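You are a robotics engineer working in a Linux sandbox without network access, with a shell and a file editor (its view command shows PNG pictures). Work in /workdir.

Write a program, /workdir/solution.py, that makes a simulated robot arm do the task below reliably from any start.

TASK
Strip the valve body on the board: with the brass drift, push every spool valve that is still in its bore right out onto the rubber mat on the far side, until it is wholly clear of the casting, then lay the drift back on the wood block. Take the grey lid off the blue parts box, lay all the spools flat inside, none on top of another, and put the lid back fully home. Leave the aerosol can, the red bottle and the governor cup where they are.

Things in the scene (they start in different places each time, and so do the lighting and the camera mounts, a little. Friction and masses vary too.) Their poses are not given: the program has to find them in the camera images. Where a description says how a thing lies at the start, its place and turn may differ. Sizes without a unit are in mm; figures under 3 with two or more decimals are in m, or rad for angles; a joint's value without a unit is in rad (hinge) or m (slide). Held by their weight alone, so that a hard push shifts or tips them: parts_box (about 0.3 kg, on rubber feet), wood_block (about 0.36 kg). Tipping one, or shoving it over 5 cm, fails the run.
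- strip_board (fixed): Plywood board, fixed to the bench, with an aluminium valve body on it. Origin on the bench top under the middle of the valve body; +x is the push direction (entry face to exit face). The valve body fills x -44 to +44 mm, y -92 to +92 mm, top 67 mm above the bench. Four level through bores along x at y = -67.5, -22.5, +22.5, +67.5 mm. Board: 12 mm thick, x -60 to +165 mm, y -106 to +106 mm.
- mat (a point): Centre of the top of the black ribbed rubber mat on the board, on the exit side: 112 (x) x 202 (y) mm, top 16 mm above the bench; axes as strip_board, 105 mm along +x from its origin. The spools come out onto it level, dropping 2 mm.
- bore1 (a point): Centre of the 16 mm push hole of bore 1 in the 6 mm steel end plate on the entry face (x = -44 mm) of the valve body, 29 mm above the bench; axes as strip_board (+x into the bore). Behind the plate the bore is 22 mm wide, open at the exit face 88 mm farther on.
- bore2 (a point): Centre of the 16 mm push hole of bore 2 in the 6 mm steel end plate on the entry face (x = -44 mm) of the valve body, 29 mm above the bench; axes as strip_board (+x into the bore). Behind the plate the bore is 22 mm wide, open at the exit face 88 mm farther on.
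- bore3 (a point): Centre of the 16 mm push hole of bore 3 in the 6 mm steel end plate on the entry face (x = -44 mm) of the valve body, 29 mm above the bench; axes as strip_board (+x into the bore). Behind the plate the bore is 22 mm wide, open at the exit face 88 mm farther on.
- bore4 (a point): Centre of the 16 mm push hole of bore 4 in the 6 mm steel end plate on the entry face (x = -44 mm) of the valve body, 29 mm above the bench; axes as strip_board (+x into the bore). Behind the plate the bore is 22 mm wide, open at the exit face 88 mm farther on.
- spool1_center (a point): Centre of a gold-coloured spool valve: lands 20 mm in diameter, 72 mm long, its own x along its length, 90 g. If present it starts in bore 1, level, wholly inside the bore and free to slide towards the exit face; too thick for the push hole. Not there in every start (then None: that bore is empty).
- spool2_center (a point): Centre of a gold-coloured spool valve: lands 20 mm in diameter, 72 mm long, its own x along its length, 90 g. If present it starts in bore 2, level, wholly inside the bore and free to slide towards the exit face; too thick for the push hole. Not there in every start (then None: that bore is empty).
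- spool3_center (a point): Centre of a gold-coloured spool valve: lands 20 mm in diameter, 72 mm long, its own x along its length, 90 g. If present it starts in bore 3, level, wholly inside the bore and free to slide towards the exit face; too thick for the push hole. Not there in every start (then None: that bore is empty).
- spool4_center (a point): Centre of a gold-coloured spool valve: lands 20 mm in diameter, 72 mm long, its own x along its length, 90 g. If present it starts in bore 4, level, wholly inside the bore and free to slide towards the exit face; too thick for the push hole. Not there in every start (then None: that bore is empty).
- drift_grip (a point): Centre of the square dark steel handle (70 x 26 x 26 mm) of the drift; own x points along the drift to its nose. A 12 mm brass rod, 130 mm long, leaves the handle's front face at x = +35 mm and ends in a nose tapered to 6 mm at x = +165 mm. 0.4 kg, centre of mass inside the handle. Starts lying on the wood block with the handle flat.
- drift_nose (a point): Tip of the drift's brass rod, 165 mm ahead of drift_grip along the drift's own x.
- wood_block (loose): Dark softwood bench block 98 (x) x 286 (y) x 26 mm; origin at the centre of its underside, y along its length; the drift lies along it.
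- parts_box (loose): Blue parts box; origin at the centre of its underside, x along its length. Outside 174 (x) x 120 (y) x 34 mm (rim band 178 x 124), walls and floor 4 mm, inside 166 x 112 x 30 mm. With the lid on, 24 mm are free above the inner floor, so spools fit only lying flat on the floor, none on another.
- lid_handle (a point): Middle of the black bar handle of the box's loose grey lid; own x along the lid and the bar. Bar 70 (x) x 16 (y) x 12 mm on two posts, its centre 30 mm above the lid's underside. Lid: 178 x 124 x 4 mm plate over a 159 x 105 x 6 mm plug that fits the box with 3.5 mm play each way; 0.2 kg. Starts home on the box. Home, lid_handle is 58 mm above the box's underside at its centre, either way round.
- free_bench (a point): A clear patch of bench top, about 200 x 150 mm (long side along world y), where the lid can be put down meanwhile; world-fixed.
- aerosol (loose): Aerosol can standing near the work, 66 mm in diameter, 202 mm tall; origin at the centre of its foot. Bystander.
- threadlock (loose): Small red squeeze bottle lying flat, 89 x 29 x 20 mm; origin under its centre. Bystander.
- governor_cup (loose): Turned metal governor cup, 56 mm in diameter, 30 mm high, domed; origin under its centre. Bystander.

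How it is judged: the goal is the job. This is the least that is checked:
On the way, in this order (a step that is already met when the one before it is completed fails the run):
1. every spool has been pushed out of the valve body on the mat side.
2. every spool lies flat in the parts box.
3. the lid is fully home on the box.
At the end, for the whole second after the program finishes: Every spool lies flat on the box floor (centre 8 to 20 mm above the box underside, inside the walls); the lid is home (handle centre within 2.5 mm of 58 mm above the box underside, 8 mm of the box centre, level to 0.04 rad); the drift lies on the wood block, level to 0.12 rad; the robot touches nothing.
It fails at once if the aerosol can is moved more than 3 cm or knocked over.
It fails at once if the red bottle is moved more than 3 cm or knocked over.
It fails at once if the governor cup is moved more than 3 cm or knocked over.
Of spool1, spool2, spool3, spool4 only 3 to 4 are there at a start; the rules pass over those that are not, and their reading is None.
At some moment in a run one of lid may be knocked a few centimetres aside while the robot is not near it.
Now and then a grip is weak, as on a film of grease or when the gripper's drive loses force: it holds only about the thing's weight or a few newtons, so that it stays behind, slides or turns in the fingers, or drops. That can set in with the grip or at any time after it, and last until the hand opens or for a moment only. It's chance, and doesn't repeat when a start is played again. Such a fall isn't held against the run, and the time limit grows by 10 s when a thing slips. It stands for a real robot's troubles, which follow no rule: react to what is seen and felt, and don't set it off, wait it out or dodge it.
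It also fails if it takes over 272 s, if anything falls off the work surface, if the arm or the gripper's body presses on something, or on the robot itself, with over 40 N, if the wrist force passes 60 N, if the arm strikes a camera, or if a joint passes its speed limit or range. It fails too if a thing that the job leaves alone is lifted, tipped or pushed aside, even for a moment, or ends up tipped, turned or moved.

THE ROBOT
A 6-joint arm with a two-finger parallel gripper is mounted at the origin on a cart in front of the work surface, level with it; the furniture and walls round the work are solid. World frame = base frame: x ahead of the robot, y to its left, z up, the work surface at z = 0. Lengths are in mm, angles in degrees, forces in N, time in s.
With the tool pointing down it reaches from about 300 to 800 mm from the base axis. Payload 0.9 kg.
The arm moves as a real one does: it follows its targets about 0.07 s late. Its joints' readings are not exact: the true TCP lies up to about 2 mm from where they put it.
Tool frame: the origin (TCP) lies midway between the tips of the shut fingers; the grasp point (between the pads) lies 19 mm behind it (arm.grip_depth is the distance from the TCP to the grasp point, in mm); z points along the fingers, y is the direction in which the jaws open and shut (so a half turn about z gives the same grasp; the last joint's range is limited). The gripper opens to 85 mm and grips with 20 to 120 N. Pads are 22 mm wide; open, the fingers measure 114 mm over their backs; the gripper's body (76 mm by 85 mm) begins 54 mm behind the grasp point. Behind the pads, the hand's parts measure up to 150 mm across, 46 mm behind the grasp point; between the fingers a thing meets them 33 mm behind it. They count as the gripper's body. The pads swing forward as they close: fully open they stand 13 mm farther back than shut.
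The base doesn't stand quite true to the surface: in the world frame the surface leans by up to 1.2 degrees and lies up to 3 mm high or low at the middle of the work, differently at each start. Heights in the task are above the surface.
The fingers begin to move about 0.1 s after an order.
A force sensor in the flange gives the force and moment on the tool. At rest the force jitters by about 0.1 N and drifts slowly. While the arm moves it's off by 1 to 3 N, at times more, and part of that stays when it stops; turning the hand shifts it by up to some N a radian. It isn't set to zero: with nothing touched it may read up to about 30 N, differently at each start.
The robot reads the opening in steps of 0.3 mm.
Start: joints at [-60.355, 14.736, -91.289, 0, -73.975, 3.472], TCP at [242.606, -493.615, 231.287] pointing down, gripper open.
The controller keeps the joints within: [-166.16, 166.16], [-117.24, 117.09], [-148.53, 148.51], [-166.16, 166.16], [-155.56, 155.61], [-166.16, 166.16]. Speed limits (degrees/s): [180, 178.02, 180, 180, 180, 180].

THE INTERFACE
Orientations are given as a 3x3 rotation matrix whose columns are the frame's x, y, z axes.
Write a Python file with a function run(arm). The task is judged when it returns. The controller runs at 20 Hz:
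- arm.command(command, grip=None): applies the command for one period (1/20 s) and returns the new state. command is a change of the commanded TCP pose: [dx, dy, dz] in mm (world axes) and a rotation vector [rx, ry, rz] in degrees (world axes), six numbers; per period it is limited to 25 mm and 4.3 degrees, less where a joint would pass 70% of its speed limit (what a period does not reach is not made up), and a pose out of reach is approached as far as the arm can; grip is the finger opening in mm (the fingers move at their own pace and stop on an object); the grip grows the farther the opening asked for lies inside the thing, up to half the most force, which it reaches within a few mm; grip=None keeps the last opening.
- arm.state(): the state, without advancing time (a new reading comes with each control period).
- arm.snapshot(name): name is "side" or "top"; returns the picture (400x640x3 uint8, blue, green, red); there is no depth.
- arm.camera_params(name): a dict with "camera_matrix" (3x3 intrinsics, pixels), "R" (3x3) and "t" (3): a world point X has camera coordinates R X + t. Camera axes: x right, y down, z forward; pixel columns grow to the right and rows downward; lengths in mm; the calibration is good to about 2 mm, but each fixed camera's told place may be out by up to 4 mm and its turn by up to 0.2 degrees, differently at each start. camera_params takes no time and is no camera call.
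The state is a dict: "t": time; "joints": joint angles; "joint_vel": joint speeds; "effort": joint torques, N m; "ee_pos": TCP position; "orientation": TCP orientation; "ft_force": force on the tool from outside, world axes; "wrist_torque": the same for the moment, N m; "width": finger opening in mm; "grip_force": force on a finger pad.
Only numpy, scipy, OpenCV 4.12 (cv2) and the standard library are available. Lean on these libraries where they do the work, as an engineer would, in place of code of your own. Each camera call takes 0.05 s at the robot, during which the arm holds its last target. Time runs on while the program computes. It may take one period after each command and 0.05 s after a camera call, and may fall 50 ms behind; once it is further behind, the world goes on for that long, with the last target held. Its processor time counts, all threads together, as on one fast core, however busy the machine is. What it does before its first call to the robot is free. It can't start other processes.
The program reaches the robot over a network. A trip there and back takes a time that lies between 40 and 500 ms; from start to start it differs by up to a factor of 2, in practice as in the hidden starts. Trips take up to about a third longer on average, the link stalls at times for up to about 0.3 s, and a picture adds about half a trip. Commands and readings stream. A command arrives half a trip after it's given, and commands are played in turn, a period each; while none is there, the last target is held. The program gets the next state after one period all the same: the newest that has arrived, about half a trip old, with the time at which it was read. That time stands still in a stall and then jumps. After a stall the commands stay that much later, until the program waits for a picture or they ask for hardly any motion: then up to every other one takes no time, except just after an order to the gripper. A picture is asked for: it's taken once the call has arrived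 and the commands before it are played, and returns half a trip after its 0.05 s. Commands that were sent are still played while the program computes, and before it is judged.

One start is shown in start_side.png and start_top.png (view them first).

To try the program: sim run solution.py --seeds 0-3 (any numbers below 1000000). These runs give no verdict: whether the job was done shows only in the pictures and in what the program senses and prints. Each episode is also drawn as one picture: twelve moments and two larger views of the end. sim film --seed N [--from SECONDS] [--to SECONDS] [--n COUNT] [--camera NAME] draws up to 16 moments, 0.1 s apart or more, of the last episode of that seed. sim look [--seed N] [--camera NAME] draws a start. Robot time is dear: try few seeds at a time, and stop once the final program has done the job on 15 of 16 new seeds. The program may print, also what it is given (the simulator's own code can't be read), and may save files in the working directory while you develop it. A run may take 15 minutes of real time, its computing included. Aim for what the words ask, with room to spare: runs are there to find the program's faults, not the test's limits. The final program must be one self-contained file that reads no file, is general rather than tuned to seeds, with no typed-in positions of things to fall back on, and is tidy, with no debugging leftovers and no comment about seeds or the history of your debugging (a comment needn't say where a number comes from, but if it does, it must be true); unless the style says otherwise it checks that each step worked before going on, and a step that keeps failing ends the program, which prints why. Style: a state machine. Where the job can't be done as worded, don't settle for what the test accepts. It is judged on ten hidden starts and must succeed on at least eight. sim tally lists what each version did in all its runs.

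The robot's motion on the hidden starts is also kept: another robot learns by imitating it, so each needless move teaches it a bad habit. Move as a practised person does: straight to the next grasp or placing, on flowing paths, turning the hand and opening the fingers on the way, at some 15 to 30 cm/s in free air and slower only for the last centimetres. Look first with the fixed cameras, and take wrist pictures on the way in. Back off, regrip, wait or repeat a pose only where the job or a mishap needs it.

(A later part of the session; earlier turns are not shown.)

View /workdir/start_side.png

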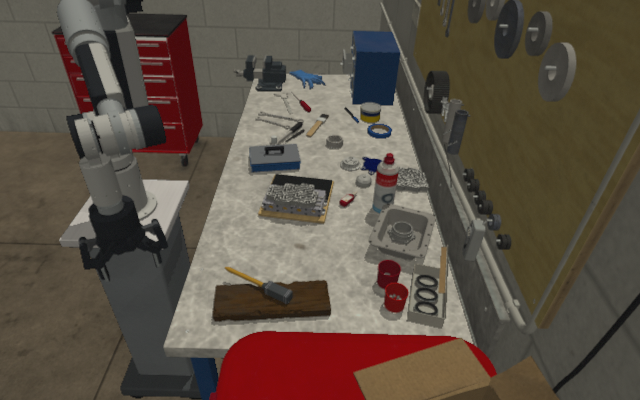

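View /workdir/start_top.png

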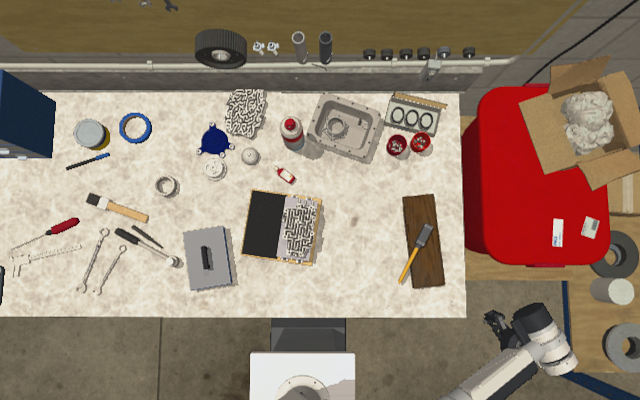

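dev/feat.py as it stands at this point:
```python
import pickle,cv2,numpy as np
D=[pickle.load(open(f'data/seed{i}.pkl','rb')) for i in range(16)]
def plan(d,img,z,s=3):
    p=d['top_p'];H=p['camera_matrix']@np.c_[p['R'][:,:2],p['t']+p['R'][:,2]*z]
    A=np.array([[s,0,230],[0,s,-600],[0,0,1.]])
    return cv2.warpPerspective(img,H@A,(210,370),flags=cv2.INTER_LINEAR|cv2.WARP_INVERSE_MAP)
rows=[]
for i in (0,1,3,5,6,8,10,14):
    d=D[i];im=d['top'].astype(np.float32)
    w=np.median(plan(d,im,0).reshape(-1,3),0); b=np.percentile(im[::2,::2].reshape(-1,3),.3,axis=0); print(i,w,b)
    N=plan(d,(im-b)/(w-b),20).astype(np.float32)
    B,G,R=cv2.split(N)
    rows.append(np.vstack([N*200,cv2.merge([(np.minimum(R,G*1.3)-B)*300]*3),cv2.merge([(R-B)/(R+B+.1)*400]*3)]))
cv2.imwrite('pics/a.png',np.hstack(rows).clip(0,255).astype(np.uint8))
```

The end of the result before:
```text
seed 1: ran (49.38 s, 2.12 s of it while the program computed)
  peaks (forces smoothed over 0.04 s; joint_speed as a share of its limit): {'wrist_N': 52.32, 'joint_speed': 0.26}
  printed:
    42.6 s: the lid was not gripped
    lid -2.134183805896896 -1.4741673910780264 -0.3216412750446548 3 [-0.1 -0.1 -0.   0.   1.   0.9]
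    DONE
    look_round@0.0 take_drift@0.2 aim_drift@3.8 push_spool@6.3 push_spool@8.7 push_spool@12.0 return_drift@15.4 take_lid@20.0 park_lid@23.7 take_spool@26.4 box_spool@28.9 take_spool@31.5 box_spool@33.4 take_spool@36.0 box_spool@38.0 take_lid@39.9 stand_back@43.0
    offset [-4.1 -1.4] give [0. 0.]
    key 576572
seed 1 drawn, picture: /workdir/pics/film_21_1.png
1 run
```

View /workdir/pics/film_21_1.png

```bash
cd /workdir; cat > dev/show.py <<'E'
import sys,pickle,numpy as np,cv2
exec(open('/workdir/solution.py').read())
np.set_printoptions(precision=1,suppress=True,linewidth=220)
def load(s): return pickle.load(open(f'/workdir/data/r{s}.pkl','rb'))
def plot(s,t0=0,t1=1e9,out='pics/a.png'):
    L=load(s); R=L['rows']; t=np.array([r[3]['t'] for r in R]); P=np.array([r[3]['ee_pos'] for r in R]); F=np.array([r[3]['ft_force'] for r in R]); F=F-F[:5].mean(0)
    W=np.array([(r[3]['width'],r[3]['grip_force']) for r in R]); V=np.linalg.norm([r[1][:3] for r in R],axis=1)*20
    k=(t>=t0)&(t<=t1); a,b=t[k][0],t[k][-1]; im=np.full((1000,1900,3),255,np.uint8); X=lambda t:((t-a)/(b-a)*1850+40)
    for j,(Y,lo,hi,step) in enumerate(((P[:,2:],0,160,20),(F,-20,20,5),(W,0,70,10),(V[:,None],0,300,50))):
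        y=lambda v:250*(j+1)-10-(np.clip(v,lo,hi)-lo)/(hi-lo)*230
        for g in range(lo,hi+1,step): cv2.line(im,(40,int(y(g))),(1900,int(y(g))),(225,)*3); cv2.putText(im,str(g),(0,int(y(g))+4),0,.4,0)
        for c in range(Y.shape[1]): cv2.polylines(im,[np.c_[X(t[k]),y(Y[k,c])].astype(np.int32)],False,[(0,0,220),(0,150,0),(220,0,0)][c])
    for n,m in enumerate(L['marks']):
        if m[0]<len(t): x=int(X(t[m[0]])); cv2.line(im,(x,0),(x,1000),(170,)*3); cv2.putText(im,m[1]+' %.1f'%t[m[0]],(x,12+14*(n%2)),0,.4,0)
    cv2.imwrite(out,im)
def shots(s,sel=None,out='pics/b.png',z=1.4):
    L=load(s); T=[]
    for i,(t,tag,n,im,st) in enumerate(L['shots']):
        if sel and i not in sel: continue
        a=cv2.resize(im[100:340,130:480] if n=='top' else im[110:350,130:480],None,fx=z,fy=z,interpolation=cv2.INTER_CUBIC); cv2.putText(a,'%d %s %.1f'%(i,tag,t),(4,18),0,.6,(255,0,0),2); T.append(a)
    c=int(5.7/z); T+=[T[0]*0]*(-len(T)%c); cv2.imwrite(out,np.vstack([np.hstack(T[i:i+c]) for i in range(0,len(T),c)]))
if __name__=='__main__': plot(sys.argv[1],*map(float,sys.argv[2:4])); shots(sys.argv[1])
E
python3 dev/show.py 1
```

View /workdir/pics/a.png

View /workdir/pics/b.png

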